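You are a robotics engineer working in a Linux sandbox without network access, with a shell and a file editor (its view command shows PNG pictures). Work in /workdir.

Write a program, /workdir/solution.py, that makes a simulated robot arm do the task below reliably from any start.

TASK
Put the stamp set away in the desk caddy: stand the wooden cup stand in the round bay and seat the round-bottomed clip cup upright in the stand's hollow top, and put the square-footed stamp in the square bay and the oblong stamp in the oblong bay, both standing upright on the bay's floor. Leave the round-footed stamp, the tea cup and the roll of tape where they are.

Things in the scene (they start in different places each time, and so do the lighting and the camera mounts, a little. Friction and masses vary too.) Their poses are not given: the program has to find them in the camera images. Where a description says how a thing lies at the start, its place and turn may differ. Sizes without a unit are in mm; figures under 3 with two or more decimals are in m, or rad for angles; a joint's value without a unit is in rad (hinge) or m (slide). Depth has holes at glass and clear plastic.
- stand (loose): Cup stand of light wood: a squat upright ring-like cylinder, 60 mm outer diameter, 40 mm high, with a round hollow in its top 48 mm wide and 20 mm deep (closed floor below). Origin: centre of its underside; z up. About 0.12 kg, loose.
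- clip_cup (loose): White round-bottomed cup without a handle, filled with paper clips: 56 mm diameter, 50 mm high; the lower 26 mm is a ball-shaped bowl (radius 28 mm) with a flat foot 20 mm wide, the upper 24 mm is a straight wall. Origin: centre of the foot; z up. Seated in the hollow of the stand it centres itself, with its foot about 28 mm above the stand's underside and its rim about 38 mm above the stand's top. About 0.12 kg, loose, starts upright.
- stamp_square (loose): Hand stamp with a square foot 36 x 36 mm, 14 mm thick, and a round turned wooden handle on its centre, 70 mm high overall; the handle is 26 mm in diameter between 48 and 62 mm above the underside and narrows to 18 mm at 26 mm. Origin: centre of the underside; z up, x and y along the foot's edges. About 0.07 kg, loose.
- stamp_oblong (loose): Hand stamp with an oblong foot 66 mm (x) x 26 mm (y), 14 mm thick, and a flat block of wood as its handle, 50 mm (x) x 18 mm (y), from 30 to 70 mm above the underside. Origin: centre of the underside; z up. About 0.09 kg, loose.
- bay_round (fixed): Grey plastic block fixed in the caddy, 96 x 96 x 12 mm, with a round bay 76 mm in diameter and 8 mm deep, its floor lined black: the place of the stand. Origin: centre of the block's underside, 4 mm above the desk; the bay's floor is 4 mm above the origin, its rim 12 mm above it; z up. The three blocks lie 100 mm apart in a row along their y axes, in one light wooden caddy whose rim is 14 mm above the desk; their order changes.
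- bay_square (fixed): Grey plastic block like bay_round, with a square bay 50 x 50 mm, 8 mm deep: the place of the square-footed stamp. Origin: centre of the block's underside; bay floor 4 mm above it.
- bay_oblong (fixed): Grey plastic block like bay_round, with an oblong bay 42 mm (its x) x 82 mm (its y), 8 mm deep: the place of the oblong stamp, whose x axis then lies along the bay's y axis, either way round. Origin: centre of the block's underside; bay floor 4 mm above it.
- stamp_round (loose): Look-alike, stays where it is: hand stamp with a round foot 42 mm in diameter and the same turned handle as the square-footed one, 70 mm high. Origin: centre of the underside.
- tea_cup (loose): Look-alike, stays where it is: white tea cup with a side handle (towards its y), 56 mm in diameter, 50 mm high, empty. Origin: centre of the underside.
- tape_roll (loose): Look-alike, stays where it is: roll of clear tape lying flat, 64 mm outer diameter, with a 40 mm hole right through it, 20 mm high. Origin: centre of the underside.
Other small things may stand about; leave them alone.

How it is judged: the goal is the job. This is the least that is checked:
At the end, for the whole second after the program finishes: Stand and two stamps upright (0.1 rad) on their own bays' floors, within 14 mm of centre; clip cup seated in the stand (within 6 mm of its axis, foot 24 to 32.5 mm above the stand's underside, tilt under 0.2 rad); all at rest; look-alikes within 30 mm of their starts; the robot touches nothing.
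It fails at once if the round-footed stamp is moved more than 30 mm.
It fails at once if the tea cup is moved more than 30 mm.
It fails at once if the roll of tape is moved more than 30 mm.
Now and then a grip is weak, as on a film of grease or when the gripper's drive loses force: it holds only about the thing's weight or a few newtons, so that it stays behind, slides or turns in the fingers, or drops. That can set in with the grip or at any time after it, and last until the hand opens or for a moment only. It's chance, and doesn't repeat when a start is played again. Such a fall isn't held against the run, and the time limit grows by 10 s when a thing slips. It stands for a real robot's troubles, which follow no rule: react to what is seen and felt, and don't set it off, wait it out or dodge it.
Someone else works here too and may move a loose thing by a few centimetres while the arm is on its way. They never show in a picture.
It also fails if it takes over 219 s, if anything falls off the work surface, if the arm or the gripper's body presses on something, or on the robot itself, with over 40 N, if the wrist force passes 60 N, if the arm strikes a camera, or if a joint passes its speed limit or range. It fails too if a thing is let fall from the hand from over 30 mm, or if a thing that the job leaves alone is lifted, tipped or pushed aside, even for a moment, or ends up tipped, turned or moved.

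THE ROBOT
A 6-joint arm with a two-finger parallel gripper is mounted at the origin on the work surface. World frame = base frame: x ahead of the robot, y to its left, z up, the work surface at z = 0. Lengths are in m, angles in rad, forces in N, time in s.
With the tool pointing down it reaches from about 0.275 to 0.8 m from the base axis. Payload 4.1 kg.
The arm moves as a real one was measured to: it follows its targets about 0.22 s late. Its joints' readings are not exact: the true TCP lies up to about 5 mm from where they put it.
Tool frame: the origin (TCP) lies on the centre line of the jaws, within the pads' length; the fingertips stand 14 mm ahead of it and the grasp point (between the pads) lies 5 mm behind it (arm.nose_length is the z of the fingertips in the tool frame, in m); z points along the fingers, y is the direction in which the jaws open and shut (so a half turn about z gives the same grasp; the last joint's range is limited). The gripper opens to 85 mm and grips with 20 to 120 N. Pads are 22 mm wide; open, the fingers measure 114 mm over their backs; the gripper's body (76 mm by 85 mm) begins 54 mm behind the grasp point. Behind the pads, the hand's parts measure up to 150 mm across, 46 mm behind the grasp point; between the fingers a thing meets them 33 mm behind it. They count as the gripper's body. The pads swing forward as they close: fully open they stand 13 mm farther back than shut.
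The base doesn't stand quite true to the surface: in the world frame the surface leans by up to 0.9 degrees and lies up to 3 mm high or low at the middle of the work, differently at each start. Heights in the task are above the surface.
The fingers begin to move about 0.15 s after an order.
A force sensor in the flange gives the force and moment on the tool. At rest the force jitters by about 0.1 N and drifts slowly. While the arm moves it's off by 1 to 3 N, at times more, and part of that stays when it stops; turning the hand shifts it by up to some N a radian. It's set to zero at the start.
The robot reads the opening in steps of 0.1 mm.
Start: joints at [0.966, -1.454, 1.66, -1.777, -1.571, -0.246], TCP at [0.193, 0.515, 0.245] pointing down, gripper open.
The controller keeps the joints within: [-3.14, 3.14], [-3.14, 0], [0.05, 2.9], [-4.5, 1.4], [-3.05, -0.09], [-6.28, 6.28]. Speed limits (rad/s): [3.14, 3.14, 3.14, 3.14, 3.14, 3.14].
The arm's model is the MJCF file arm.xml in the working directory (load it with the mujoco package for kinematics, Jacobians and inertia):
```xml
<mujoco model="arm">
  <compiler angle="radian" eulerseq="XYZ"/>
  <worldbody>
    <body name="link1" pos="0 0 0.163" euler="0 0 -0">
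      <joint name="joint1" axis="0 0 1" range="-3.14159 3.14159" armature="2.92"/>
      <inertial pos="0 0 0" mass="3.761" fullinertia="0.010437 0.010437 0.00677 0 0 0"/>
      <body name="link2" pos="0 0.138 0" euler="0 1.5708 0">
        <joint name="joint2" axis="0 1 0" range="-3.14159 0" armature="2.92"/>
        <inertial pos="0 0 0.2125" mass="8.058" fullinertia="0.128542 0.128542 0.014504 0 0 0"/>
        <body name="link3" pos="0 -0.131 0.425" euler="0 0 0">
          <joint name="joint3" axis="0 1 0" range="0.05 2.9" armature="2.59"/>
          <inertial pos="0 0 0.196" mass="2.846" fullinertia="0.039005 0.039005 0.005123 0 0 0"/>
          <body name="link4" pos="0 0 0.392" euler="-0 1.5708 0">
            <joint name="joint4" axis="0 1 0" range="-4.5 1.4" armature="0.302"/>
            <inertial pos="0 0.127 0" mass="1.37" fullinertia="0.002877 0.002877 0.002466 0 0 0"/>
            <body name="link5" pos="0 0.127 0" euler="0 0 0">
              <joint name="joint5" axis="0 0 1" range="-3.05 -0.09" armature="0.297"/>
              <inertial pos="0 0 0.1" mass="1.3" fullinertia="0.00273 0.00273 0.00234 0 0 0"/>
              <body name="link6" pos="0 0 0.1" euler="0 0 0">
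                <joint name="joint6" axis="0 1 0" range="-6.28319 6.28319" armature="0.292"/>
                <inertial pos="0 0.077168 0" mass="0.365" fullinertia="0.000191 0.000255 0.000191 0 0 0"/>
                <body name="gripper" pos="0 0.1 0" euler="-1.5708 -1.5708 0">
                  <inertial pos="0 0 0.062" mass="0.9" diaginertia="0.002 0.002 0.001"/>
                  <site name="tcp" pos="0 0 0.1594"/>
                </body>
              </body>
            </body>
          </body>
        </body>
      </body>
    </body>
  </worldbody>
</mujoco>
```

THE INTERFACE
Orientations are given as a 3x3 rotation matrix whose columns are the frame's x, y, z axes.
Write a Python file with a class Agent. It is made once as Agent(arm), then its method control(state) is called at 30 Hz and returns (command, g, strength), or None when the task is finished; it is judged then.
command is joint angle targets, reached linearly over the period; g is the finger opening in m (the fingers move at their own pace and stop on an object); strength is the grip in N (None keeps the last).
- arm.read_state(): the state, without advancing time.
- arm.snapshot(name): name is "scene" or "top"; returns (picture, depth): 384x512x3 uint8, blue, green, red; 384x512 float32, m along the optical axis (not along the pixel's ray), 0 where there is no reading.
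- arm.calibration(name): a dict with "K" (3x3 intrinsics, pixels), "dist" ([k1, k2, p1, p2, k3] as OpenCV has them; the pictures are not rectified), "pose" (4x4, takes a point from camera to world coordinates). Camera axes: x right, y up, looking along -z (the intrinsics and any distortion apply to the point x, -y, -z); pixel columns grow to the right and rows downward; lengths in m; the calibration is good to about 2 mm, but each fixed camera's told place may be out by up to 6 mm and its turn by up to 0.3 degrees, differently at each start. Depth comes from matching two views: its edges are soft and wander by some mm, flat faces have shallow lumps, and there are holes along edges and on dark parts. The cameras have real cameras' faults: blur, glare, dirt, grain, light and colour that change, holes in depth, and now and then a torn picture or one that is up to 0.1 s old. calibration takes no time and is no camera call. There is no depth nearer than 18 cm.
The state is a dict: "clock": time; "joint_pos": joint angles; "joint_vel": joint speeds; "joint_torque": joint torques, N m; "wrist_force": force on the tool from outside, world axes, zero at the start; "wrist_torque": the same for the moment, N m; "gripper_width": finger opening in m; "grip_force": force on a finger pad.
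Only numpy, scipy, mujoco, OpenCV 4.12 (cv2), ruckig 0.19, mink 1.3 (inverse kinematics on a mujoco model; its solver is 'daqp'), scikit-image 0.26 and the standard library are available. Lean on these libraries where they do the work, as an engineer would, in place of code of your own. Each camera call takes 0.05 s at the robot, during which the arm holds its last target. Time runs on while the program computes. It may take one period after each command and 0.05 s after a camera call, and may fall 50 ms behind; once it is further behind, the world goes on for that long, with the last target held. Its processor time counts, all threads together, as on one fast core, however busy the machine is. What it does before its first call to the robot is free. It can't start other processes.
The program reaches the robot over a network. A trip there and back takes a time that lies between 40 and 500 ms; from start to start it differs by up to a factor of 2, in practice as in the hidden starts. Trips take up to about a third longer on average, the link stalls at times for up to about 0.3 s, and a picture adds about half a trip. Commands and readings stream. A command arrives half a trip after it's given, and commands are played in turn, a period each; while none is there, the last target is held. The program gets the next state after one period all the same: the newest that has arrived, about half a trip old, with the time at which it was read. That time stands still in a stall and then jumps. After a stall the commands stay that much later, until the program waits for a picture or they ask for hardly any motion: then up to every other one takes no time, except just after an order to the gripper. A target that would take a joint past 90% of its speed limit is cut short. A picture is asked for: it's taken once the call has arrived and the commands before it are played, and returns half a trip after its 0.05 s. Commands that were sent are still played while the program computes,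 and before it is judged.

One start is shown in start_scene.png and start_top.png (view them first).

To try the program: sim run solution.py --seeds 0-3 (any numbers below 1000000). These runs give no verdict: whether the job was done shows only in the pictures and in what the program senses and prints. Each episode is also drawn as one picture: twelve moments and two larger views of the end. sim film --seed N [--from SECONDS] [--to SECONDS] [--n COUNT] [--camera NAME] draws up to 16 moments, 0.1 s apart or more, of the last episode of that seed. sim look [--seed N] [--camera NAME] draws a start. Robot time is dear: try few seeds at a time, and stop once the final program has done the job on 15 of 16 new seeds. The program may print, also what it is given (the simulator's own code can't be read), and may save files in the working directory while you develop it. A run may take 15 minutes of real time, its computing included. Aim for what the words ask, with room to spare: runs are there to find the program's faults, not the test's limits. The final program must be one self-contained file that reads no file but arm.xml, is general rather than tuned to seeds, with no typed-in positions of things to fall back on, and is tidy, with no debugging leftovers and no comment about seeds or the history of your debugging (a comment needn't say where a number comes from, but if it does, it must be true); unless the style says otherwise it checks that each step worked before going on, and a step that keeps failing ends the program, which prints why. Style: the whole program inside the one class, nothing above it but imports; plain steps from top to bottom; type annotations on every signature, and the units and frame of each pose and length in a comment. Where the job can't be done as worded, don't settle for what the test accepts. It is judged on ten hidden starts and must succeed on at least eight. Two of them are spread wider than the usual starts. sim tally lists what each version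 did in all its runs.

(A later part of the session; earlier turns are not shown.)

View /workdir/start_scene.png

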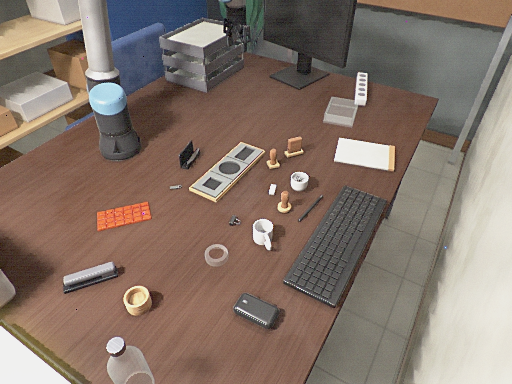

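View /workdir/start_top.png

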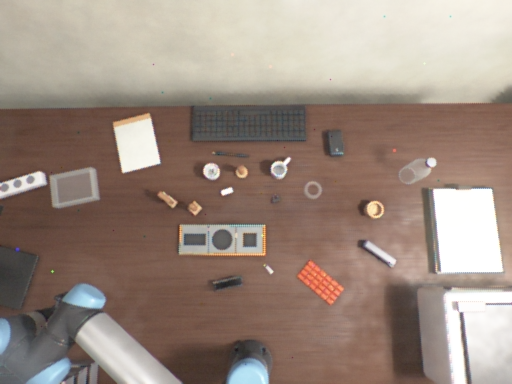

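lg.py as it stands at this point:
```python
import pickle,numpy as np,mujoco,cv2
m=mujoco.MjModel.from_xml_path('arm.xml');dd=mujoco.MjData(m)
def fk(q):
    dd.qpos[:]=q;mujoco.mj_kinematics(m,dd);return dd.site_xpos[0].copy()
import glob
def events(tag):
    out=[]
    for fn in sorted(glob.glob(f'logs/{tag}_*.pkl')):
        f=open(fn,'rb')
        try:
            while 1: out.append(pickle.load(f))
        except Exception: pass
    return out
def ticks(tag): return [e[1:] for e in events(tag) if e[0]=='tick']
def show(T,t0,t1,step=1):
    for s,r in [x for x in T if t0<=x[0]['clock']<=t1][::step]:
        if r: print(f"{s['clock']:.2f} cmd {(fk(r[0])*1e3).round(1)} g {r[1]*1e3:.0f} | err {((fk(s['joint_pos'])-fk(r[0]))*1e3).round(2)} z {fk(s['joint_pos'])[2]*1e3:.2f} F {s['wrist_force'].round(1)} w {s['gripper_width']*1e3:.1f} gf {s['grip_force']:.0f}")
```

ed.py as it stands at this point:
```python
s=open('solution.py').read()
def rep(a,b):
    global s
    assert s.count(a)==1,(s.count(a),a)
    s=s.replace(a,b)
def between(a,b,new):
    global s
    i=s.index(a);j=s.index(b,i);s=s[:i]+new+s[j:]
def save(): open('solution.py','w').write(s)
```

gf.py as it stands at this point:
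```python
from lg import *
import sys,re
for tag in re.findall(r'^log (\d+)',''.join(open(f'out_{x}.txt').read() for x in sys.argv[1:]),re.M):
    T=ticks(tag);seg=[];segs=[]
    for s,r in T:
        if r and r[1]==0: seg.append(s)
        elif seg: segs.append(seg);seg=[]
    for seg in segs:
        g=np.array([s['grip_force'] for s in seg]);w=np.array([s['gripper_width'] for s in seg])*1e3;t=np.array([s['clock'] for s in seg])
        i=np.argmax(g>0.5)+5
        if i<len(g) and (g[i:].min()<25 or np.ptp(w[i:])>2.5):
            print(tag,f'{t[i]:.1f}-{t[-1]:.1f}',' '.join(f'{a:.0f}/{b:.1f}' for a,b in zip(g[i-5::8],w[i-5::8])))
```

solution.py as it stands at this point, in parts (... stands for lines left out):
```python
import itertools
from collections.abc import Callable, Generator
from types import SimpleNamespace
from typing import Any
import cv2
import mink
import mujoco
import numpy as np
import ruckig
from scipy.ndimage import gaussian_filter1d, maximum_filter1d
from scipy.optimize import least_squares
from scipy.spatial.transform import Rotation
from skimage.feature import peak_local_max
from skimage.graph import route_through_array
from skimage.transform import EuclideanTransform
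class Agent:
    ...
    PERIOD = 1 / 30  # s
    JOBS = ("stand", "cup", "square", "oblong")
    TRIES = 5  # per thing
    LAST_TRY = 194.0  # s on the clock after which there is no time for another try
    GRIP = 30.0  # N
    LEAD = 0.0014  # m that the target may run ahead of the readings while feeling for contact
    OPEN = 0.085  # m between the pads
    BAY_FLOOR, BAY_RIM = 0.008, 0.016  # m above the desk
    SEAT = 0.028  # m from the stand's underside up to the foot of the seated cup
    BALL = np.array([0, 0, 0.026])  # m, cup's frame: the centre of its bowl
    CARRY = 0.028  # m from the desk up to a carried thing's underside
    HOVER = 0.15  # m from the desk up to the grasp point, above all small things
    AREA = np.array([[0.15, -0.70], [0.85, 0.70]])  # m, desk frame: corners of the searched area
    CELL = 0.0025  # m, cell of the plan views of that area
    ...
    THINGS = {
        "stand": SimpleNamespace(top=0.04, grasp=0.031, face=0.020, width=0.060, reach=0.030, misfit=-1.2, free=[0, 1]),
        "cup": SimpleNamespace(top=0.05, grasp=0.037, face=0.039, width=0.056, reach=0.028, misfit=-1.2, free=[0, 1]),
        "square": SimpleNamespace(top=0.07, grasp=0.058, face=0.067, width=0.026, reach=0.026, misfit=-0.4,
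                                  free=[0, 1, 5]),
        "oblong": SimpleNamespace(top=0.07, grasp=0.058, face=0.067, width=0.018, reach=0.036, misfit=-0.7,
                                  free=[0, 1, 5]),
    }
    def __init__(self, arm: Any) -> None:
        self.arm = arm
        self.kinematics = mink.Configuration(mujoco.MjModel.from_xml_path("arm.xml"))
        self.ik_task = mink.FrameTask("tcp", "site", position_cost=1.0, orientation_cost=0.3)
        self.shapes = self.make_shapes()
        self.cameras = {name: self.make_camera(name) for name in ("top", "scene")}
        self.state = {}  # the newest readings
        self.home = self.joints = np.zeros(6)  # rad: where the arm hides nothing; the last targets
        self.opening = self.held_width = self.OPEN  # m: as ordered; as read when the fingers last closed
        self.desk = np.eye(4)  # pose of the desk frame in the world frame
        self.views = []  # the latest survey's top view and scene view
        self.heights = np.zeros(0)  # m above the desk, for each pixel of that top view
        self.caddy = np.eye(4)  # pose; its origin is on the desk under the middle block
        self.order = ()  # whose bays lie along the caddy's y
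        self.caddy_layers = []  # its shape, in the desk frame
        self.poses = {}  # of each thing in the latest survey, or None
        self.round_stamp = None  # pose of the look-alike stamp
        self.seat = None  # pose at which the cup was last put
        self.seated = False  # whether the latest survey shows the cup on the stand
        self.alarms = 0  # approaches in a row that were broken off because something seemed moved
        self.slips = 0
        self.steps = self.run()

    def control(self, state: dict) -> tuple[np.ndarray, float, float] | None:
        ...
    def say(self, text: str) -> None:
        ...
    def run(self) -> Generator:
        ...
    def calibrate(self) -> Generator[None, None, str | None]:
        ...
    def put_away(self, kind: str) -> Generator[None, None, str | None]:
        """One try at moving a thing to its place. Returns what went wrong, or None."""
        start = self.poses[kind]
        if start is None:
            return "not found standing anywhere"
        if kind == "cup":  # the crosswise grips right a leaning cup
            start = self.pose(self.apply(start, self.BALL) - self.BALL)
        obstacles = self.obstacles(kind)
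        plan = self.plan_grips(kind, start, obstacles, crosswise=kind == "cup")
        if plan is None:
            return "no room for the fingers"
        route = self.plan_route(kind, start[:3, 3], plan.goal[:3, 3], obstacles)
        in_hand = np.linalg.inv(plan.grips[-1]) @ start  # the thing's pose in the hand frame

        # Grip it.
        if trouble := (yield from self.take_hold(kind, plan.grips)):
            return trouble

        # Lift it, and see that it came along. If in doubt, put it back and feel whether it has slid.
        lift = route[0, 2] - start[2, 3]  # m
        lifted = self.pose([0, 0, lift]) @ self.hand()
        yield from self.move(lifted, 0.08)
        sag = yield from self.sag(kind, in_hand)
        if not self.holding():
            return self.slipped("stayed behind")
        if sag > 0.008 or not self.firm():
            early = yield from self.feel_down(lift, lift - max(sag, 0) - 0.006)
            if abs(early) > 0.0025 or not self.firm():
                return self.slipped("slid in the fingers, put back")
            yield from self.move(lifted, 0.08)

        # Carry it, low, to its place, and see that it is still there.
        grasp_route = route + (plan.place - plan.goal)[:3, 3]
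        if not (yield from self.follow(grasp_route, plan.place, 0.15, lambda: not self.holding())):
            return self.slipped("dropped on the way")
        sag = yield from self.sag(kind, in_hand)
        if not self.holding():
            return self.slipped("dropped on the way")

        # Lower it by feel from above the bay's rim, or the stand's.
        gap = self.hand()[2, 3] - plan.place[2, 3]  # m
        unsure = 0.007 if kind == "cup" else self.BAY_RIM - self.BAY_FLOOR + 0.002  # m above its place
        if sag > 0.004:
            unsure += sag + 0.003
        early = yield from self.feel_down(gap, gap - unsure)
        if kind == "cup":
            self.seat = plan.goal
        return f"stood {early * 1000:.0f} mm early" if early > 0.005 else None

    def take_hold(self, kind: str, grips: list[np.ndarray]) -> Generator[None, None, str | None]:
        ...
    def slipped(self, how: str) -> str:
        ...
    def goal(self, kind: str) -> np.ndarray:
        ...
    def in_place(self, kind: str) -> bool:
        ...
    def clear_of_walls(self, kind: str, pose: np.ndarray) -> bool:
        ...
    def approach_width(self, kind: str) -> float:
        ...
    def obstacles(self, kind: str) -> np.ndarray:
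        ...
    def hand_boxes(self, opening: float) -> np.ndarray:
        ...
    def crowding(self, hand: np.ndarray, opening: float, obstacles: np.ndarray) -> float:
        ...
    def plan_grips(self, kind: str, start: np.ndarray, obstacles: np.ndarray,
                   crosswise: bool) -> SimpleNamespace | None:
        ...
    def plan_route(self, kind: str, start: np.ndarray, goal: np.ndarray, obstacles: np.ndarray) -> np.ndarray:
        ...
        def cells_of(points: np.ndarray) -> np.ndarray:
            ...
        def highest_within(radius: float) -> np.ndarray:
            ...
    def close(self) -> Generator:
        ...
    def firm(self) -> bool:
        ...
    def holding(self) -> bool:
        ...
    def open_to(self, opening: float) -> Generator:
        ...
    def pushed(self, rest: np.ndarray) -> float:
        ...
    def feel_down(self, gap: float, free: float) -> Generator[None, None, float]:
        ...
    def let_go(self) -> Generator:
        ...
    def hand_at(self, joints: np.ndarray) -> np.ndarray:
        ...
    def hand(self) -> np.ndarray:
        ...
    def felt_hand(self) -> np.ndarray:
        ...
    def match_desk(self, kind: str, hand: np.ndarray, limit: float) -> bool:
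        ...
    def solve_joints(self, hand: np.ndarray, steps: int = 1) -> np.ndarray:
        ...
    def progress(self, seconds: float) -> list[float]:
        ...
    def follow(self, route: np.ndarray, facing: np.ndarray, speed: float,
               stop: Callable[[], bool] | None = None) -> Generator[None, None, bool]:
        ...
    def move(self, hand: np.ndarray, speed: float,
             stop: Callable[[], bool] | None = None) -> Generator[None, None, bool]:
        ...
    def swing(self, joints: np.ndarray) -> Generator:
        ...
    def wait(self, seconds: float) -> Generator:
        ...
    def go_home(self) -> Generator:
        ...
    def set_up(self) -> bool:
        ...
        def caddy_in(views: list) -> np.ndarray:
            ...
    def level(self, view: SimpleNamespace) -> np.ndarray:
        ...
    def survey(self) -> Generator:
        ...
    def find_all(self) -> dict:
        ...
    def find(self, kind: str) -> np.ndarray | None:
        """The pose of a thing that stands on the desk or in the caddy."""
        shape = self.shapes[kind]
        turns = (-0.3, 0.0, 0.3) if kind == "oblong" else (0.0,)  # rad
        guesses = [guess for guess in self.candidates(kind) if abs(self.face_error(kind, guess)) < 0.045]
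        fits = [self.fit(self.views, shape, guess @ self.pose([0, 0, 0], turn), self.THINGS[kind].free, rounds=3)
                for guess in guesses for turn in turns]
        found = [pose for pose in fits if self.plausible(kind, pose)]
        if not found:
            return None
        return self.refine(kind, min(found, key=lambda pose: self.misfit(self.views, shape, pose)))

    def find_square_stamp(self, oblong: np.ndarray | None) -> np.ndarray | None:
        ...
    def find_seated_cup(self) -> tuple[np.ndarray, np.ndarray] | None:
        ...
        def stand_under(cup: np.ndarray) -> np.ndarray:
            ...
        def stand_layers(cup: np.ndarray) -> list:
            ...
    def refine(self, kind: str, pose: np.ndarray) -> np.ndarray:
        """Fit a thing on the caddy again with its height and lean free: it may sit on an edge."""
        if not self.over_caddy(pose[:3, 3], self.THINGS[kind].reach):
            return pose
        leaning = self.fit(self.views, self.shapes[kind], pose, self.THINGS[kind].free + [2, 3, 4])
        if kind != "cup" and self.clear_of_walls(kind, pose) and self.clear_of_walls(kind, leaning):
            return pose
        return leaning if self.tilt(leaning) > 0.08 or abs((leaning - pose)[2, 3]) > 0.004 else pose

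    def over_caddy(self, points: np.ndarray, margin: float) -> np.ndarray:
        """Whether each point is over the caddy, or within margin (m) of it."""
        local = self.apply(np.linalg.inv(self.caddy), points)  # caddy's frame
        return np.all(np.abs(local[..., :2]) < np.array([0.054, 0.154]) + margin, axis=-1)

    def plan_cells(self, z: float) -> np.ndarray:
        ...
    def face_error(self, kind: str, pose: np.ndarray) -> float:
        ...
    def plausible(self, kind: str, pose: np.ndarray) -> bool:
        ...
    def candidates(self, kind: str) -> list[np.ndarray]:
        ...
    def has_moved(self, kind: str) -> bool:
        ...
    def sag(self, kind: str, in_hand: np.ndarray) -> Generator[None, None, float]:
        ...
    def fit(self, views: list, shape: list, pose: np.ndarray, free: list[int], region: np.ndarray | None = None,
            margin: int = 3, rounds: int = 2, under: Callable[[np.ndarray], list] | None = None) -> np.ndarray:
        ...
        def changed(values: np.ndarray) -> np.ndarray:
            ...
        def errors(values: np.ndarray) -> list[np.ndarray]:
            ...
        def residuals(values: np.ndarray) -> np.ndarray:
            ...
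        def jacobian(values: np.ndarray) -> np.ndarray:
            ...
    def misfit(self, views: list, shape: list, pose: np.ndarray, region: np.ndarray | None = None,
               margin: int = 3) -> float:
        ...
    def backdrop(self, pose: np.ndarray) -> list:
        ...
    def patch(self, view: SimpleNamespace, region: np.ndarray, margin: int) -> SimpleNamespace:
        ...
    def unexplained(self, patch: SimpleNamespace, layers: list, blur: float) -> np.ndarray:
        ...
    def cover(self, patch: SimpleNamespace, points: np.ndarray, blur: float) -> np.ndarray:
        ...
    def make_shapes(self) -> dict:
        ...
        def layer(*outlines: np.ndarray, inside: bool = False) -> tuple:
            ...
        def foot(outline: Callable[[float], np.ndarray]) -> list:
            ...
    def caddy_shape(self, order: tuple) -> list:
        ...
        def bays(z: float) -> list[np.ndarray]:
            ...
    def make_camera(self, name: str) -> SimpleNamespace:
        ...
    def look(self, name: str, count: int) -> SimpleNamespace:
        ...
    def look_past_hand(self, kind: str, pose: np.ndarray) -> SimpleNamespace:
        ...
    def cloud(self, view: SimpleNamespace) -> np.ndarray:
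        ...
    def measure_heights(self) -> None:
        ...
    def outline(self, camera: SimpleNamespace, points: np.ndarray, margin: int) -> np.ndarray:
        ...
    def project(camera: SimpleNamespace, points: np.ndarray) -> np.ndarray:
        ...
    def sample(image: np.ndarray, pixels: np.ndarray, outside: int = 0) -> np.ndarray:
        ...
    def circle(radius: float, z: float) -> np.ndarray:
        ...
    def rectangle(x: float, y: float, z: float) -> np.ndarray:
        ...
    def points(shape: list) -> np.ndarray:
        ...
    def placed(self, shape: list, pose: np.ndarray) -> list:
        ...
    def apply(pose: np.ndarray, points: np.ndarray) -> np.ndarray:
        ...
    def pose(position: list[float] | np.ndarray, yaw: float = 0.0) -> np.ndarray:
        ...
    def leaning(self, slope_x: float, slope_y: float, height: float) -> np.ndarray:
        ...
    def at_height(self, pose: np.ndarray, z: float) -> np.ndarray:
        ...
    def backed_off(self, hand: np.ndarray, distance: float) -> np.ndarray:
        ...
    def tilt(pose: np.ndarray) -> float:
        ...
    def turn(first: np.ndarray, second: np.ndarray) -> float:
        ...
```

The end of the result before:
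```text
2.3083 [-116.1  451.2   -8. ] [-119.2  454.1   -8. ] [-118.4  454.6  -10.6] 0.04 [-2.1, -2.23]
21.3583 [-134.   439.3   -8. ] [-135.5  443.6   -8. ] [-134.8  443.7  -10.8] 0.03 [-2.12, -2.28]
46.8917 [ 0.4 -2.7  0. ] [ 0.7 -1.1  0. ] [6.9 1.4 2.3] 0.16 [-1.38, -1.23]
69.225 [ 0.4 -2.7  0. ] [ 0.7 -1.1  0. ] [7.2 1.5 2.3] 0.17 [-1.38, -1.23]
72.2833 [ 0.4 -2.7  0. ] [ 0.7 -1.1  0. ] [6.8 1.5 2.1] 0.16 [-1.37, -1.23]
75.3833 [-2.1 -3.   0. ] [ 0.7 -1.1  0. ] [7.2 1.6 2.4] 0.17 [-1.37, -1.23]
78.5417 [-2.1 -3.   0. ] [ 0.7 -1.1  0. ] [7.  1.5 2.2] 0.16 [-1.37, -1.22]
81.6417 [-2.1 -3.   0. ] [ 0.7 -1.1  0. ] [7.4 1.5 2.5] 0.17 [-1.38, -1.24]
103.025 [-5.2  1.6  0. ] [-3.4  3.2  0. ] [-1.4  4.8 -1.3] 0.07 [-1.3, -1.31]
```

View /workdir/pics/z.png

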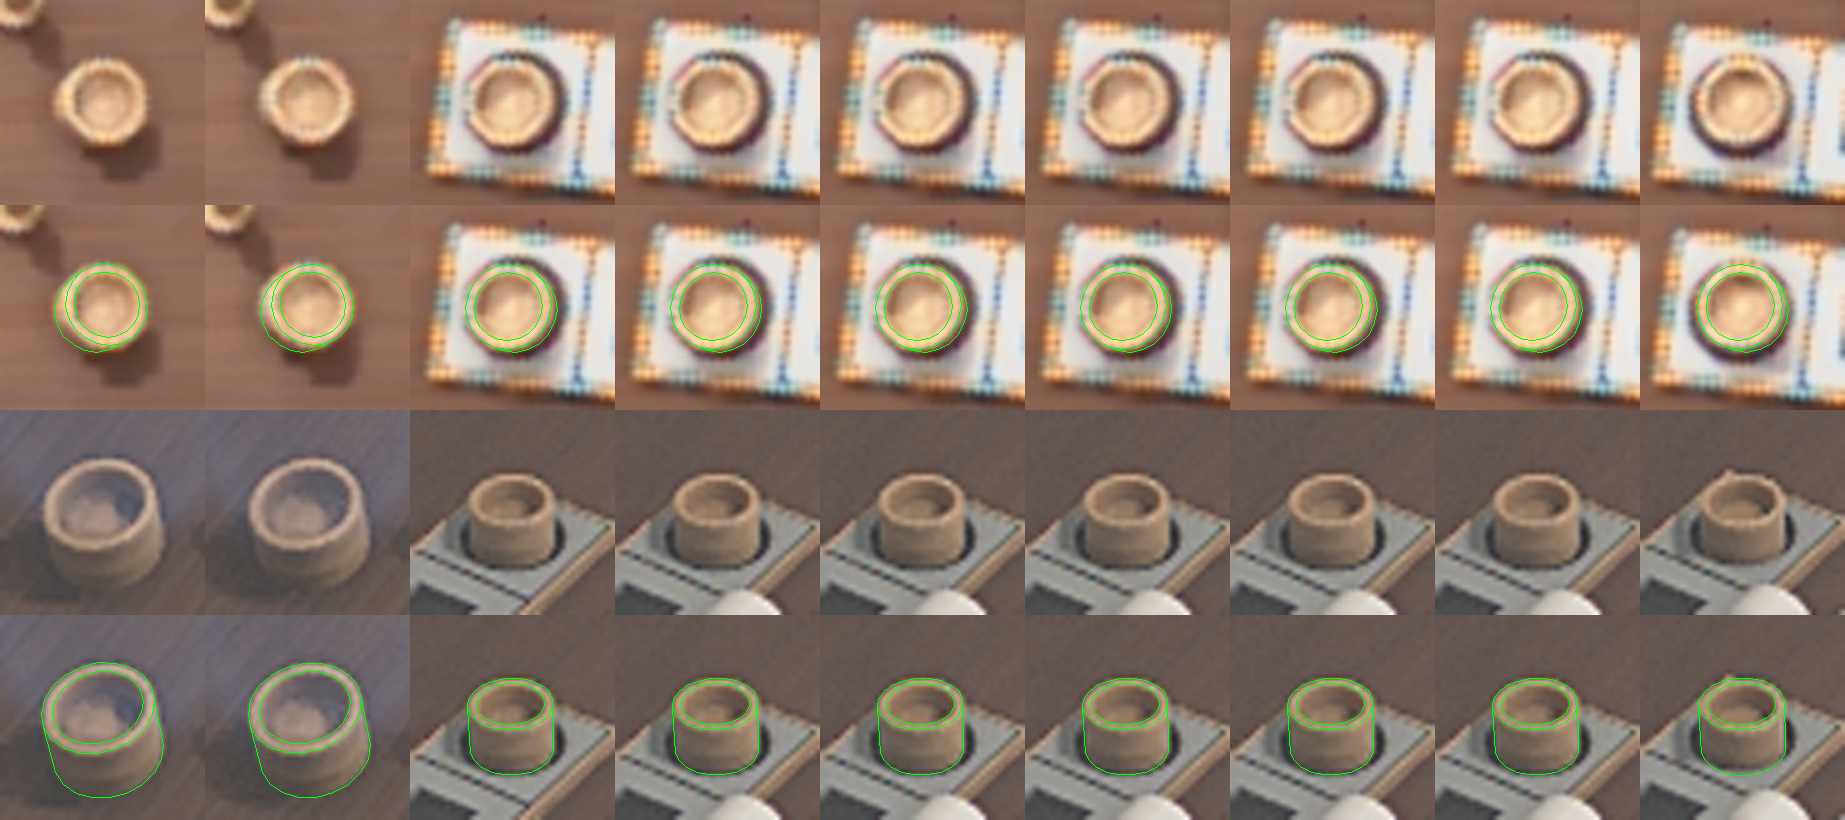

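```bash
cd /workdir; export OMP_NUM_THREADS=1 OPENBLAS_NUM_THREADS=1; cat > t12.py <<'E'
from lg import *
from solution import Agent
import re,sys
from multiprocessing import Pool
def go(tag):
    E=events(tag);cal={e[1]:e[2] for e in E if e[0]=='cal'};S=[e for e in E if e[0]=='shot'];L=[]
    class Arm:
        nose_length=.014
        def calibration(s,n): return cal[n]
        def snapshot(s,n): e=S.pop(0);return e[2],e[3] if e[3].dtype=='f4' else e[3].astype('f4')/5000
        def read_state(s): return {'clock':0}
    seen=set()
    class A(Agent):
        def refine(s,k,p):
            r=super().refine(k,p)
            if s.caddy_layers and s.over_caddy(p[:3,3],.02):
                sh=s.shapes[k];le=s.fit(s.views,sh,p,s.THINGS[k].free+[2,3,4]);reg=np.vstack([s.apply(x,s.points(sh)) for x in(p,le)])
                g=s.misfit(s.views,sh,p,reg)-s.misfit(s.views,sh,le,reg);key=(k,*(p[:2,3]*150).round())
                if key not in seen: seen.add(key);L.append(f"{k[:2]} g{g:.2f} t{s.tilt(le):.2f} {'in' if s.clear_of_walls(k,p) else 'OUT'}/{'in' if s.clear_of_walls(k,le) else 'OUT'}")
            return r
    a=A(Arm());a.set_up();V=[]
    while S:
        if S[0][1]=='scene': S.pop(0);continue
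        a.views=[a.look('top',2),a.look('scene',1)];a.poses=a.find_all();V.append(''.join('?' if a.poses[k] is None else 'Y' if a.in_place(k) else '.' for k in a.JOBS))
    return f"{tag} {' '.join(V)}\n      "+' | '.join(L)
tags=re.findall(r'^log (\d+)',''.join(open(f'out_{x}.txt').read() for x in sys.argv[1:]),re.M)
for r in Pool(4).map(go,tags): print(r)
E
python t12.py 0-1 2-7 8-15 20 21 22 23
```

```text
20088692 .... Y... YY.. YYY. YYY. YYY. YYY. YYY. YYY.
      st g0.02 t0.06 in/in | sq g0.20 t0.07 in/in
20088691 .... Y... YY.. YYY. YYYY
      st g0.01 t0.03 in/in | sq g0.04 t0.03 in/in | ob g0.05 t0.09 in/in
20419939 .... .... .... Y... YY.. YYY. YYYY
      st g0.01 t0.03 in/in | sq g0.01 t0.05 in/in | ob g0.00 t0.01 in/in
20419951 .... .... Y... YY.. YYY. YYYY
      st g0.05 t0.05 in/in | sq g0.01 t0.05 in/in | ob g0.05 t0.09 in/in
20419857 .... .... Y... YY.. YYY. YYYY
      st g0.02 t0.03 in/in | sq g0.01 t0.07 in/in | ob g0.01 t0.08 in/in
20420004 .... Y... YY.. YYY. YYYY YYYY YYYY YYYY YYYY
      st g0.02 t0.02 in/in | sq g0.08 t0.12 in/in | ob g0.02 t0.03 in/in
20618404 .... Y... YY.. YYY. YYYY
      st g0.01 t0.03 in/in | sq g0.07 t0.07 in/in | ob g0.10 t0.09 in/in
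20625104 .... Y... YY.. YYY. YYYY
      st g0.07 t0.04 in/in | sq g0.05 t0.05 in/in | ob g0.04 t0.06 in/in
21144132 .... .... Y... YY.. YYY. YYYY
      st g-0.00 t0.01 in/in | sq g0.04 t0.03 in/in | ob g0.08 t0.07 in/in
21144199 .... .... Y... YY.. YYY. YYYY
      st g0.00 t0.01 in/in | sq g0.02 t0.03 in/in | ob g0.04 t0.02 in/in
21144192 .... Y... YY.. YYY. YYYY
      st g0.04 t0.06 in/in | sq g0.05 t0.05 in/in | ob g0.05 t0.04 in/in
21143981 .... Y... YY.. YYY. YYYY
      st g0.03 t0.04 in/in | sq g0.04 t0.05 in/in | ob g0.03 t0.04 in/in
21339863 .... Y... Y... YY.. YYY. Y.YY YYYY
      st g0.01 t0.04 in/in | sq g0.01 t0.01 in/in | ob g0.06 t0.07 in/in | sq g0.03 t0.01 in/in
21346469 .... .... Y... YY.. YYY. YYYY
      st g0.01 t0.03 in/in | sq g0.01 t0.04 in/in | ob g0.01 t0.01 in/in
21354129 .... Y... Y... YY.. YYY. YYYY
      st g0.01 t0.06 in/in | sq g0.09 t0.07 in/in | ob g0.00 t0.04 in/in
21364186 .... Y... YY.. YYY. YYYY
      st g0.01 t0.02 in/in | sq g0.04 t0.09 in/in | ob g0.07 t0.11 in/in
22456758 .... .... .... .... Y... YY.. YY.. YYY. YYYY
      st g0.20 t0.24 in/OUT | st g0.03 t0.06 in/in | sq g0.03 t0.04 in/in | ob g0.01 t0.02 in/in
22734949 .... Y... Y?.. Y?.. Y?.. Y?.. .?.. Y?.. Y?Y. Y?Y. Y?YY
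      st g-0.06 t0.16 in/in | st g0.04 t0.07 in/in | sq g0.08 t0.10 in/in | ob g0.05 t0.03 in/in
22959287 .... Y... YY.. YY.. YYY. YYYY
      st g0.03 t0.06 in/in | sq g0.40 t0.23 OUT/OUT | sq g0.08 t0.10 in/in | ob g0.02 t0.03 in/in
23202034 .... .... .... Y... YY.. YYY. YYY? YYY? YYY? YYY? YYY?
      st g0.33 t0.22 in/OUT | st g-0.02 t0.03 in/in | sq g0.04 t0.06 in/in
```

```bash
cd /workdir; export OMP_NUM_THREADS=1 OPENBLAS_NUM_THREADS=1; python - <<'E'
from ed import *
between("        leaning = self.fit(self.views","    def over_caddy",'''        shape = self.shapes[kind]
        leaning = self.fit(self.views, shape, pose, self.THINGS[kind].free + [2, 3, 4])
        both = np.vstack([self.apply(either, self.points(shape)) for either in (pose, leaning)])
        gain = self.misfit(self.views, shape, pose, both) - self.misfit(self.views, shape, leaning, both)
        if kind != "cup" and self.clear_of_walls(kind, pose):
            if self.clear_of_walls(kind, leaning) or gain < (0.15 if kind in self.felt_home else 0.03):
                return pose
        differs = self.tilt(leaning) > 0.08 or abs((leaning - pose)[2, 3]) > 0.004
        return leaning if differs and gain > 0 else pose

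''')
rep('''        self.seat = None''','''        self.felt_home = set()  # the things that were last felt to stand at the right height
        self.seat = None''')
rep('''        # Grip it.
''','''        # Grip it.
        self.felt_home.discard(kind)
''')
rep('''        return f"stood {early * 1000:.0f} mm early" if early > 0.005 else None
''','''        if early > 0.005:
            return f"stood {early * 1000:.0f} mm early"
        self.felt_home.add(kind)
        return None
''')
rep('''        """One try at moving a thing to its place. Returns what went wrong, or None."""''','''        """One try at bringing a thing to stand in its place, still held. Returns what went wrong, or None."""''')
save()
E
python t12.py 20 21 22 23 | grep -v '|'; python -m pyflakes solution.py 2>&1 | head; awk 'length>120' solution.py; sed -n 215,720p solution.py
```

```text
22456758 .... .... .... .... Y... YY.. YY.. YYY. YYYY
22734949 .... Y... Y?.. Y?.. Y?.. Y?.. Y?.. Y?.. Y?Y. Y?Y. Y?YY
22959287 .... Y... YY.. YY.. YYY. YYYY
23202034 .... .... .... Y... YY.. YYY. YYY? YYY? YYY? YYY? YYY?
            if number:  # let go, and turn the hand above the thing
                yield from self.open_to(self.approach_width(kind))
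                above = self.at_height(grip, grip[2, 3] + 0.07)
                yield from self.move(self.at_height(self.hand(), above[2, 3]), 0.2)
                yield from self.move(above, 0.2)
            rest = self.state["wrist_force"].copy()
            if not (yield from self.move(grip, 0.1, lambda: self.pushed(rest) > 12)):
                yield from self.move(self.backed_off(self.felt_hand(), 0.02), 0.2)
                return "the fingers met something"
            yield from self.wait(0.2)
            yield from self.close()
            if not self.firm():
                self.say(f"{kind}: the grip holds only {self.state['grip_force']:.0f} N, gripping again")
                yield from self.let_go()
                yield from self.close()
            if abs(self.held_width - thing.width) > 0.005 or not self.firm():
                return f"the fingers closed to {self.held_width * 1000:.0f} mm with {self.state['grip_force']:.0f} N"
        return None

    def slipped(self, how: str) -> str:
        """Count a slip, and pass on how it went."""
        self.slips += 1
        return how

    def goal(self, kind: str) -> np.ndarray:
        """The pose in which a thing belongs."""
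        if kind == "cup":
            stand = self.goal("stand") if self.poses["stand"] is None else self.poses["stand"]
            return self.pose([*stand[:2, 3], self.BAY_FLOOR + self.SEAT])
        turn = np.pi / 2 if kind == "oblong" else 0.0
        return self.caddy @ self.pose([0, 0.1 * (self.order.index(kind) - 1), self.BAY_FLOOR], turn)

    def in_place(self, kind: str) -> bool:
        """Whether the latest survey shows a thing where it belongs."""
        if self.poses[kind] is None:
            return False
        error = np.linalg.inv(self.goal(kind)) @ self.poses[kind]  # its pose in its goal's frame
        if kind == "cup":
            return np.linalg.norm(error[:3, 3]) < 0.008 and self.tilt(error) < 0.13
        if kind == "stand" and self.seated:  # the cup hides it, and shows that it is on the bay's floor
            return np.linalg.norm(error[:3, 3]) < 0.011
        return self.tilt(error) < 0.08 and abs(error[2, 3]) < 0.004 and self.clear_of_walls(kind, self.poses[kind])

    def clear_of_walls(self, kind: str, pose: np.ndarray) -> bool:
        """Whether a thing's foot is inside its bay all round, so that it can't rest on the rim."""
        foot = self.points(self.shapes[kind][:1])
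        x, y, _ = self.apply(np.linalg.inv(self.goal(kind)) @ pose, foot[foot[:, 2] == 0]).T  # m, goal's frame
        slack = {"stand": 0.038 - np.hypot(x, y), "square": 0.025 - np.maximum(abs(x), abs(y)),
                 "oblong": np.minimum(0.041 - abs(x), 0.021 - abs(y))}[kind]
        return bool(slack.min() > 0.001)

    # ---------------------------------------------------------------- planning

    def approach_width(self, kind: str) -> float:
        """The opening (m) with which the fingers come down round a thing."""
        return min(self.OPEN, self.THINGS[kind].width + 0.035)

    def obstacles(self, kind: str) -> np.ndarray:
        """Top points (N x 3) of all that stands on the desk, but for one thing."""
        top = self.views[0]
        height = cv2.blur(self.heights, (3, 3))
        own = self.outline(top.camera, self.apply(self.poses[kind], self.points(self.shapes[kind])), 3)
        points = self.cloud(top)[(height > 0.005) & (height < 0.3) & (top.depth > 0) & ~own]
        points[:, 2] += np.clip(0.4 * points[:, 2] - 0.004, 0, 0.010)  # depth flattens thin rims

        # Clear things give no depth. They reach up from the desk for as far as both cameras have a hole.
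        holes = [cv2.morphologyEx(np.uint8(view.depth == 0), cv2.MORPH_OPEN, np.ones((2, 2))) for view in self.views]
        clear = self.plan_cells(0.01).reshape(-1, 3)
        clear = clear[~self.over_caddy(clear, 0.0)]  # its black floors may give no depth either
        for _ in range(11):
            for view, mask in zip(self.views, holes):
                clear = clear[self.sample(mask, self.project(view.camera, clear), outside=1) > 0]
            points = np.vstack([points, clear + [0, 0, 0.012]])
            clear = clear + [0, 0, 0.02]
        return points[np.all((points[:, :2] > self.AREA[0]) & (points[:, :2] < self.AREA[1] - 0.01), axis=1)]

    def hand_boxes(self, opening: float) -> np.ndarray:
        """Boxes (N x [low, high] x xyz, hand frame) round the fingers, their links and the body."""
        half = opening / 2
        tips = self.arm.nose_length + 0.005 - 0.013 * (opening / self.OPEN) ** 2.5
        links = 0.063 + 0.012 * opening / self.OPEN
        boxes = np.array([
            [[-0.013, half, -0.025], [0.013, half + 0.015, tips]],
            [[-0.019, half, -0.040], [0.019, half + 0.026, tips - 0.036]],
            [[-0.019, 0.0, -0.090], [0.019, links, -0.040]],
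            [[-0.038, 0.0, -0.250], [0.038, 0.043, -0.054]],
        ])
        return np.concatenate([boxes, np.sort(boxes * [1, -1, 1], axis=1)])

    def crowding(self, hand: np.ndarray, opening: float, obstacles: np.ndarray) -> float:
        """0 for a hand with plenty of room, growing as obstacles come near; infinite in collision."""
        near = obstacles[np.linalg.norm(obstacles[:, :2] - hand[:2, 3], axis=1) < 0.16]
        local = self.apply(np.linalg.inv(hand), near)[:, None]
        boxes = self.hand_boxes(opening)
        outside = np.maximum(np.maximum(boxes[:, 0] - local, local - boxes[:, 1]), 0)
        gaps = np.linalg.norm(outside, axis=2).min(axis=1)
        if np.count_nonzero(gaps < 0.001) > 3:
            return np.inf
        return float(np.sum(np.maximum(0, 1 - gaps / 0.015) ** 3))

    def plan_grips(self, kind: str, start: np.ndarray, obstacles: np.ndarray,
                   crosswise: bool) -> SimpleNamespace | None:
        """The roomiest way to move a thing from the pose start, or None if the fingers have no room.

        Gives grips (hand poses to grip at), place (the one to let go at) and goal (the thing's pose then).
        With crosswise, another grip comes first if there is room: the two centre a round thing in the hand.
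        """
        thing = self.THINGS[kind]
        step = np.pi if kind == "oblong" else np.pi / 12  # rad between the grips that suit it
        symmetry = {"oblong": np.pi, "square": np.pi / 2}.get(kind, step)  # rad between the ways it fits its place
        down = np.diag([1.0, -1.0, -1.0, 1.0])
        # Hand poses in the thing's frame.
        holds = [self.pose([0, 0, thing.grasp], yaw) @ down for yaw in np.arange(0, 2 * np.pi - 0.01, step)]
        goals = [self.goal(kind) @ self.pose([0, 0, 0], yaw) for yaw in np.arange(0, 2 * np.pi - 0.01, symmetry)]
        crowded = [self.crowding(start @ hold, self.approach_width(kind), obstacles) for hold in holds]
        turns = [self.turn(self.hand(), start @ hold) for hold in holds]
        tall = obstacles[obstacles[:, 2] > self.BAY_RIM + 0.009]
        sight = (start - self.cameras["scene"].pose)[:2, 3]
        sight /= np.linalg.norm(sight)

        options = []
        for number in np.flatnonzero(np.less(turns, 0.55 * np.pi)):
            grips, cost = [start @ holds[number]], crowded[number]
            if crosswise:
                across = [((number + steps) % len(holds), abs(steps * step)) for steps in (-7, -6, -5, -4, 4, 5, 6, 7)]
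                extra, first = min((crowded[other] + 15 * abs(angle - np.pi / 2) + 0.1 * turns[other], other)
                                   for other, angle in across)
                if extra < 25:
                    grips.insert(0, start @ holds[first])
                cost += min(extra, 25)
            for goal in goals:
                place = goal @ holds[number]
                turn = self.turn(grips[-1], place)
                if turn < 0.55 * np.pi:
                    hiding = (grips[-1][:2, 1] @ sight) ** 2 + (place[:2, 1] @ sight) ** 2  # a finger before the thing
                    total = cost + self.crowding(place, thing.width + 0.018, tall) + 0.5 * turn + hiding
                    options.append(SimpleNamespace(cost=total, grips=grips, place=place, goal=goal))
        return min((plan for plan in options if np.isfinite(plan.cost)), key=lambda plan: plan.cost, default=None)

    def plan_route(self, kind: str, start: np.ndarray, goal: np.ndarray, obstacles: np.ndarray) -> np.ndarray:
        """Points (N x 3) for the thing's origin from above start to above goal: low, and round things."""
        thing, cell = self.THINGS[kind], 2 * self.CELL
        height = np.zeros(np.ceil((self.AREA[1] - self.AREA[0]) / cell).astype(int), np.float32)

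        def cells_of(points: np.ndarray) -> np.ndarray:
            return np.round((points[..., :2] - self.AREA[0]) / cell).astype(int)

        def highest_within(radius: float) -> np.ndarray:
            size = 2 * round(radius / cell) + 1
            return cv2.dilate(height, cv2.getStructuringElement(cv2.MORPH_ELLIPSE, (size, size)))

        # How high (m) the thing must be over each cell for it, the fingers and their links to pass.
        np.maximum.at(height, tuple(cells_of(obstacles).T), obstacles[:, 2])
        under = highest_within(thing.reach + 0.012)
        fingers = highest_within(thing.width / 2 + 0.030) - (thing.grasp - 0.019)
        links = highest_within(0.085) - (thing.grasp + 0.030)
        lift = np.maximum(self.CARRY, np.max([under, fingers, links], axis=0) + 0.007)

        # The cheapest way over the cells within the arm's reach, smoothed with its ends kept.
        radius = np.linalg.norm(self.AREA[0] + np.moveaxis(np.indices(height.shape), 0, -1) * cell, axis=-1)  # m
        awkward = (radius < 0.32) | (radius > 0.77)
        cost = cv2.blur(1 + 150 * (lift - self.CARRY) + 0.8 * (under > 0) + 10 * awkward, (3, 3))
        cells = np.array(route_through_array(cost, cells_of(start), cells_of(goal))[0])
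        line = np.vstack([start[:2], self.AREA[0] + cells * cell, goal[:2]])
        line = np.pad(line, ((12, 12), (0, 0)), "reflect", reflect_type="odd")
        line = gaussian_filter1d(line, 3, axis=0)[12:-12]
        z = lift[tuple(cells_of(line).T)]
        z[0], z[-1] = max(z[0], start[2] + 0.018), max(z[-1], goal[2] + 0.018)
        z = gaussian_filter1d(maximum_filter1d(z, 7), 2)
        return np.column_stack([line, z])

    # ---------------------------------------------------------------- the hand

    def close(self) -> Generator:
        """Close the fingers until they stop."""
        before, widths = self.state["gripper_width"], {}
        self.opening = 0.0
        for _ in range(round(3.5 / self.PERIOD)):
            yield
            now = self.state["gripper_width"]
            widths[self.state["clock"]] = now
            recent = [w for clock, w in widths.items() if clock > self.state["clock"] - 0.3]
            if now < before - 0.004 and len(recent) > 3 and np.ptp(recent) < 0.0004:
                break
        self.held_width = self.state["gripper_width"]

    def firm(self) -> bool:
        """Whether the pads press about as hard as ordered."""
        return self.state["grip_force"] > 0.4 * self.GRIP

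    def holding(self) -> bool:
        """Whether the thing is still between the fingers."""
        return self.state["gripper_width"] > self.held_width - 0.006

    def open_to(self, opening: float) -> Generator:
        """Open the fingers to a width (m), and wait for them."""
        self.opening = opening
        for _ in range(round(2.5 / self.PERIOD)):
            yield
            if self.state["gripper_width"] > opening - 0.004:
                return

    def pushed(self, rest: np.ndarray) -> float:
        """How far (N) the wrist force has risen, upwards, above the force at rest."""
        return float(self.state["wrist_force"][2] - rest[2])

    def feel_down(self, gap: float, free: float) -> Generator[None, None, float]:
        """Lower the held thing until it is felt to stand. Returns how much earlier (m) than expected.

        gap (m) is the expected way down, of which the first part, free (m), is known to be clear.
        The arm is stiff and its readings are late, so the target is kept just ahead of the measured
        height, and less far still where the contact is expected.
        """
        hand, rest = self.hand(), self.state["wrist_force"].copy()
        floor, z = hand[2, 3] - gap, hand[2, 3] - max(free, 0)  # m: heights of the hand
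        yield from self.move(self.at_height(hand, z), 0.05)
        for _ in range(round(25 / self.PERIOD)):
            felt = self.felt_hand()[2, 3]
            if self.pushed(rest) > 4 or felt < floor - 0.003 or not self.holding():
                break
            ahead = np.clip(floor + 0.0015, felt - self.LEAD, felt - 0.6 * self.LEAD)
            z = np.clip(ahead, z - 0.005 * self.PERIOD, z)
            self.joints = self.solve_joints(self.at_height(hand, z))
            yield
        yield from self.move(self.at_height(hand, felt), 0.05)
        yield from self.wait(0.2)
        return felt - floor

    def let_go(self) -> Generator:
        """Open the fingers just clear of the thing."""
        yield from self.open_to(min(self.OPEN, self.held_width + 0.018))

    # ---------------------------------------------------------------- the arm

    def hand_at(self, joints: np.ndarray) -> np.ndarray:
        """The hand's pose at these joint angles."""
        self.kinematics.update(joints)
        tool = self.kinematics.get_transform_frame_to_world("tcp", "site").as_matrix()  # world frame
        return np.linalg.inv(self.desk) @ self.backed_off(tool, 0.005)

    def hand(self) -> np.ndarray:
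        """The hand's pose as last commanded."""
        return self.hand_at(self.joints)

    def felt_hand(self) -> np.ndarray:
        """The hand's pose as last measured."""
        return self.hand_at(self.state["joint_pos"])

    def match_desk(self, kind: str, hand: np.ndarray, limit: float) -> bool:
        """Shift the desk frame so that a thing is seen under the hand pose that left it centred.

        Returns False, and does nothing, if the shift would pass the limit (m).
        """
        if self.poses[kind] is None:
            return False
        shift = (hand - self.poses[kind])[:2, 3]
        if np.linalg.norm(shift) > limit:
            return False
        self.desk = self.desk @ self.pose([*shift, 0])
        return True

    def solve_joints(self, hand: np.ndarray, steps: int = 1) -> np.ndarray:
        """Joint angles for a hand pose, reached in steps from the last commanded one."""
        tools = (self.desk @ self.backed_off(pose, -0.005) for pose in (self.hand(), hand))  # world frame
        first, last = map(mink.SE3.from_matrix, tools)
        self.kinematics.update(self.joints)
        for share in np.linspace(0, 1, steps + 1)[1:]:
            self.ik_task.set_target(mink.SE3.from_rotation_and_translation(
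                first.rotation().interpolate(last.rotation(), share),
                first.translation() + share * (last.translation() - first.translation())))
            for _ in range(3):
                change = mink.solve_ik(self.kinematics, [self.ik_task], 1.0, "daqp", damping=1e-6)
                self.kinematics.integrate_inplace(change, 1.0)
        return self.kinematics.q.copy()

    def progress(self, seconds: float) -> list[float]:
        """A jerk-limited run from 0 to 1, one value per period, that takes seconds at top speed."""
        request, trajectory = ruckig.InputParameter(1), ruckig.Trajectory(1)
        request.target_position = [max(seconds, 1e-3)]
        request.max_velocity, request.max_acceleration, request.max_jerk = [1.0], [3.0], [20.0]
        ruckig.Ruckig(1).calculate(request, trajectory)
        times = np.linspace(0, trajectory.duration, int(trajectory.duration / self.PERIOD) + 2)[1:]
        return [trajectory.at_time(t)[0][0] / request.target_position[0] for t in times]

    def follow(self, route: np.ndarray, facing: np.ndarray, speed: float,
               stop: Callable[[], bool] | None = None) -> Generator[None, None, bool]:
        """Take the hand along a route (N x 3) at speed (m/s), turning it as the pose facing. False if stopped."""
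        hand = self.hand()
        route = np.vstack([hand[:3, 3], route])
        along = np.append(0, np.cumsum(np.linalg.norm(np.diff(route, axis=0), axis=1)))
        first = hand[:3, :3].copy()
        turn = Rotation.from_matrix(facing[:3, :3] @ first.T).as_rotvec()
        for share in self.progress(max(along[-1] / speed, np.linalg.norm(turn) / 1.3)):
            hand[:3, 3] = [np.interp(share * along[-1], along, axis) for axis in route.T]
            hand[:3, :3] = Rotation.from_rotvec(share * turn).as_matrix() @ first
            self.joints = self.solve_joints(hand)
            yield
            if stop and stop():
                return False
        return True

    def move(self, hand: np.ndarray, speed: float,
             stop: Callable[[], bool] | None = None) -> Generator[None, None, bool]:
        """Take the hand to a pose in a straight line at speed (m/s). False if stopped."""
        return (yield from self.follow(hand[None, :3, 3], hand, speed, stop))

    def swing(self, joints: np.ndarray) -> Generator:
        """Take the arm to joint angles, all joints together."""
        first = self.joints
        for share in self.progress(np.abs(joints - first).max() / 1.6):
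            self.joints = first + share * (joints - first)
            yield

    def wait(self, seconds: float) -> Generator:
        """Hold the last target."""
        for _ in range(round(seconds / self.PERIOD)):
            yield

    def go_home(self) -> Generator:
        """Let go, rise and leave the cameras' view."""
        if np.allclose(self.joints, self.home):
            return
        if self.opening == 0:
            yield from self.let_go()
        yield from self.move(self.at_height(self.hand(), self.HOVER + 0.02), 0.25)
        yield from self.swing(self.home)

    # ---------------------------------------------------------------- finding things

    def set_up(self) -> bool:
        """Level the cameras, find the caddy and the things, and make the cameras agree. False if that fails."""
        self.views = [self.look("top", 3), self.look("scene", 2)]
        self.caddy_layers = []
        slope = np.mean([self.level(view) for view in self.views], axis=0)
        self.desk = self.desk @ self.leaning(slope[0], slope[1], 0.0)

        # The caddy, and the order of its bays.
        self.measure_heights()
        guesses = self.candidates("caddy")
        if not guesses:
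            return False
        self.caddy = guesses[0]
        blocks = self.rectangle(90, 290, 16)  # caddy's frame
        self.order = min(itertools.permutations(("stand", "square", "oblong")), key=lambda order: self.misfit(
            self.views, self.caddy_shape(order), self.caddy, self.apply(self.caddy, blocks), 0))
        shape = self.caddy_shape(self.order)

        def caddy_in(views: list) -> np.ndarray:
            return self.fit(views, shape, self.caddy, [0, 1, 5], blocks, margin=0, rounds=3)

        # Let the cameras meet half way: first at the caddy, then at the caddy and the four things.
        seen = [caddy_in([view])[:3, 3] for view in self.views]
        for view, middle in zip(self.views, seen):
            view.camera.pose = self.pose(np.mean(seen, axis=0) - middle) @ view.camera.pose
        poses = self.find_all()
        if any(pose is None for pose in poses.values()):
            return False
        ends = np.array([[0, -0.1, 0], [0, 0.1, 0]])  # m, caddy's frame
        seen = [np.vstack([self.apply(caddy_in([view]), ends)]
                          + [self.fit([view], self.shapes[kind], pose, [0, 1])[:3, 3] for kind, pose in poses.items()])
                for view in self.views]
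        for view, points in zip(self.views, seen):
            change = EuclideanTransform.from_estimate(points[:, :2], np.mean(seen, axis=0)[:, :2])
            view.camera.pose = self.pose([*change.translation, 0], change.rotation) @ view.camera.pose

        self.caddy = caddy_in(self.views)
        if self.misfit(self.views, shape, self.caddy, self.apply(self.caddy, blocks), 0) > -0.8:
            return False
        self.caddy_layers = self.placed([([self.rectangle(108, 308, 14)], False)] + shape, self.caddy)
        self.poses = {kind: self.fit(self.views, self.shapes[kind], pose, self.THINGS[kind].free)
                      for kind, pose in poses.items()}
        return True

    def level(self, view: SimpleNamespace) -> np.ndarray:
        """Correct a camera's pose so that it sees the desk at z = 0. Returns the slope it saw."""
        points = self.cloud(view)[view.depth > 0]
        points = points[np.all(np.abs(points - [0.47, 0, 0]) < [0.28, 0.55, 0.04], axis=1)]
        terms = np.column_stack([points[:, :2] - [0.5, 0], np.ones(len(points))])
        on_desk = np.ones(len(points), bool)
        for band in (0.010, 0.006, 0.004, 0.004, 0.004):
            plane = np.linalg.lstsq(terms[on_desk], points[on_desk, 2], rcond=None)[0]
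            on_desk = np.abs(points[:, 2] - terms @ plane) < band
        view.camera.pose = np.linalg.inv(self.leaning(*plane)) @ view.camera.pose
        return plane[:2]

    def survey(self) -> Generator:
        """Let go, get out of the way, and find the things in new views."""
        yield from self.go_home()
        self.views = [self.look("top", 2), self.look("scene", 1)]
        self.poses = self.find_all()

    def find_all(self) -> dict:
        """The pose of each thing in the latest views, or None where it isn't found."""
        self.measure_heights()
        oblong, pair = self.find("oblong"), self.find_seated_cup()
        self.seated = pair is not None
        cup, stand = pair or (self.find("cup"), self.find("stand"))
        return {"stand": stand, "cup": cup, "square": self.find_square_stamp(oblong), "oblong": oblong}

    def find(self, kind: str) -> np.ndarray | None:
        """The pose of a thing that stands on the desk or in the caddy."""
        shape = self.shapes[kind]
        turns = (-0.3, 0.0, 0.3) if kind == "oblong" else (0.0,)  # rad
        guesses = [guess for guess in self.candidates(kind) if abs(self.face_error(kind, guess)) < 0.045]
        fits = [self.fit(self.views, shape, guess @ self.pose([0, 0, 0], turn), self.THINGS[kind].free, rounds=3)
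                for guess in guesses for turn in turns]
        found = [pose for pose in fits if self.plausible(kind, pose)]
        if not found:
            return None
        return self.refine(kind, min(found, key=lambda pose: self.misfit(self.views, shape, pose)))

    def find_square_stamp(self, oblong: np.ndarray | None) -> np.ndarray | None:
        """The pose of the stamp with a turned handle whose foot looks square, away from the oblong one's pose."""
        square, stamps = self.shapes["square"], []
        for guess in self.candidates("square"):
            taken = oblong is not None and np.linalg.norm((guess - oblong)[:2, 3]) < 0.035
            if taken or abs(self.face_error("square", guess)) > 0.03:
                continue
            as_round = self.fit(self.views, self.shapes["round"], guess, [0, 1])
            if not self.plausible("square", as_round):
                continue
            foot = self.apply(as_round, np.vstack([self.circle(25, 0), self.circle(25, 16)]))
            turned = [as_round @ self.pose([0, 0, 0], yaw) for yaw in np.arange(6) * np.pi / 12]
            pose = min(turned, key=lambda pose: self.misfit(self.views, square, pose, foot))
            pose = self.fit(self.views, square, pose, [0, 1, 5])
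            roundness = (self.misfit(self.views, square, pose, foot)
                         - self.misfit(self.views, self.shapes["round"], as_round, foot))
            stamps.append((roundness, pose))
        stamps.sort(key=lambda stamp: stamp[0])

        # The round-footed one is told by comparison at first, and from then on also by its place.
        if self.round_stamp is None:
            if len(stamps) < 2 or stamps[1][0] - stamps[0][0] < 0.15:
                return None
            self.round_stamp = stamps[1][1]
        others = [stamp for stamp in stamps if np.linalg.norm((stamp[1] - self.round_stamp)[:2, 3]) > 0.015]
        if others and (others[0][0] < -0.1 or len(others) < len(stamps)):
            return self.refine("square", others[0][1])
        return None

    def find_seated_cup(self) -> tuple[np.ndarray, np.ndarray] | None:
        """The poses of the cup and the stand, if the cup sits on the stand in the round bay."""
        shape, cup = self.shapes["seated cup"], self.goal("stand") @ self.pose([0, 0, self.SEAT])
        if abs(self.face_error("cup", cup)) > 0.015:
            return None

        def stand_under(cup: np.ndarray) -> np.ndarray:
            return self.pose([*self.apply(cup, self.BALL)[:2], self.BAY_FLOOR])

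        def stand_layers(cup: np.ndarray) -> list:
            return self.placed(self.shapes["stand"][:2], stand_under(cup))

        both = np.vstack([self.circle(30, -28), self.circle(28, 50)])  # cup's frame
        for free in ([0, 1], [0, 1, 3, 4]):
            cup = self.fit(self.views, shape, cup, free, both, under=stand_layers)

        # The bowl is half hidden, so a small lean is in doubt. It is none if the rim is right over the seat.
        if self.seat is not None and 0.1 < self.tilt(cup) < 0.2:
            rim = np.vstack([self.circle(28, 40), self.circle(28, 50)])  # cup's frame
            upright = self.fit(self.views, shape, self.seat, [0, 1, 2], rim, under=lambda _: stand_layers(self.seat))
            if np.linalg.norm((upright - self.seat)[:2, 3]) < 0.0028:
                cup = self.seat
        return cup, stand_under(cup)

    def refine(self, kind: str, pose: np.ndarray) -> np.ndarray:
        """Fit a thing on the caddy again with its height and lean free: it may sit on an edge."""
        if not self.over_caddy(pose[:3, 3], self.THINGS[kind].reach):
            return pose
        shape = self.shapes[kind]
        leaning = self.fit(self.views, shape, pose, self.THINGS[kind].free + [2, 3, 4])
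        both = np.vstack([self.apply(either, self.points(shape)) for either in (pose, leaning)])
        gain = self.misfit(self.views, shape, pose, both) - self.misfit(self.views, shape, leaning, both)
        if kind != "cup" and self.clear_of_walls(kind, pose):
            if self.clear_of_walls(kind, leaning) or gain < (0.15 if kind in self.felt_home else 0.03):
                return pose
        differs = self.tilt(leaning) > 0.08 or abs((leaning - pose)[2, 3]) > 0.004
        return leaning if differs and gain > 0 else pose

    def over_caddy(self, points: np.ndarray, margin: float) -> np.ndarray:
        """Whether each point is over the caddy, or within margin (m) of it."""
        local = self.apply(np.linalg.inv(self.caddy), points)  # caddy's frame
        return np.all(np.abs(local[..., :2]) < np.array([0.054, 0.154]) + margin, axis=-1)

    def plan_cells(self, z: float) -> np.ndarray:
        """The grid of points that covers the searched area at height z (m)."""
        x, y = np.meshgrid(*[np.arange(low, high, self.CELL) for low, high in self.AREA.T], indexing="ij")
        return np.stack([x, y, np.full_like(x, z)], -1)

    def face_error(self, kind: str, pose: np.ndarray) -> float:
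        """Measured less expected height of a thing's upper face, where it is worst."""
        top, spread = self.views[0], 0.015 if kind == "oblong" else 0.0
        face = self.apply(pose, np.array([[x, 0, self.THINGS[kind].face] for x in (-spread, spread)]))
        errors = self.sample(cv2.blur(self.heights, (3, 3)), self.project(top.camera, face)) - face[:, 2]
        return float(max(errors, key=abs))

    def plausible(self, kind: str, pose: np.ndarray) -> bool:
        """Whether depth and colour both bear out such a thing at the pose."""
        misfits = [self.misfit([view], self.shapes[kind], pose) for view in self.views]
        misfit = min(np.mean(misfits), 0.75 * min(misfits))  # one camera may be dazzled
        limit = self.THINGS[kind].misfit * (0.4 if self.backdrop(pose) else 1)
        leeway = {"square": 0.021, "oblong": 0.027}.get(kind, 0.011)  # m; depth rounds off narrow tops
        return abs(self.face_error(kind, pose)) < leeway and misfit < limit

    def candidates(self, kind: str) -> list[np.ndarray]:
        """Rough poses at which the top camera's height map looks like a thing, the best first."""
        top, half = self.views[0], 68 if kind == "caddy" else 17  # half a template's size, in cells
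```

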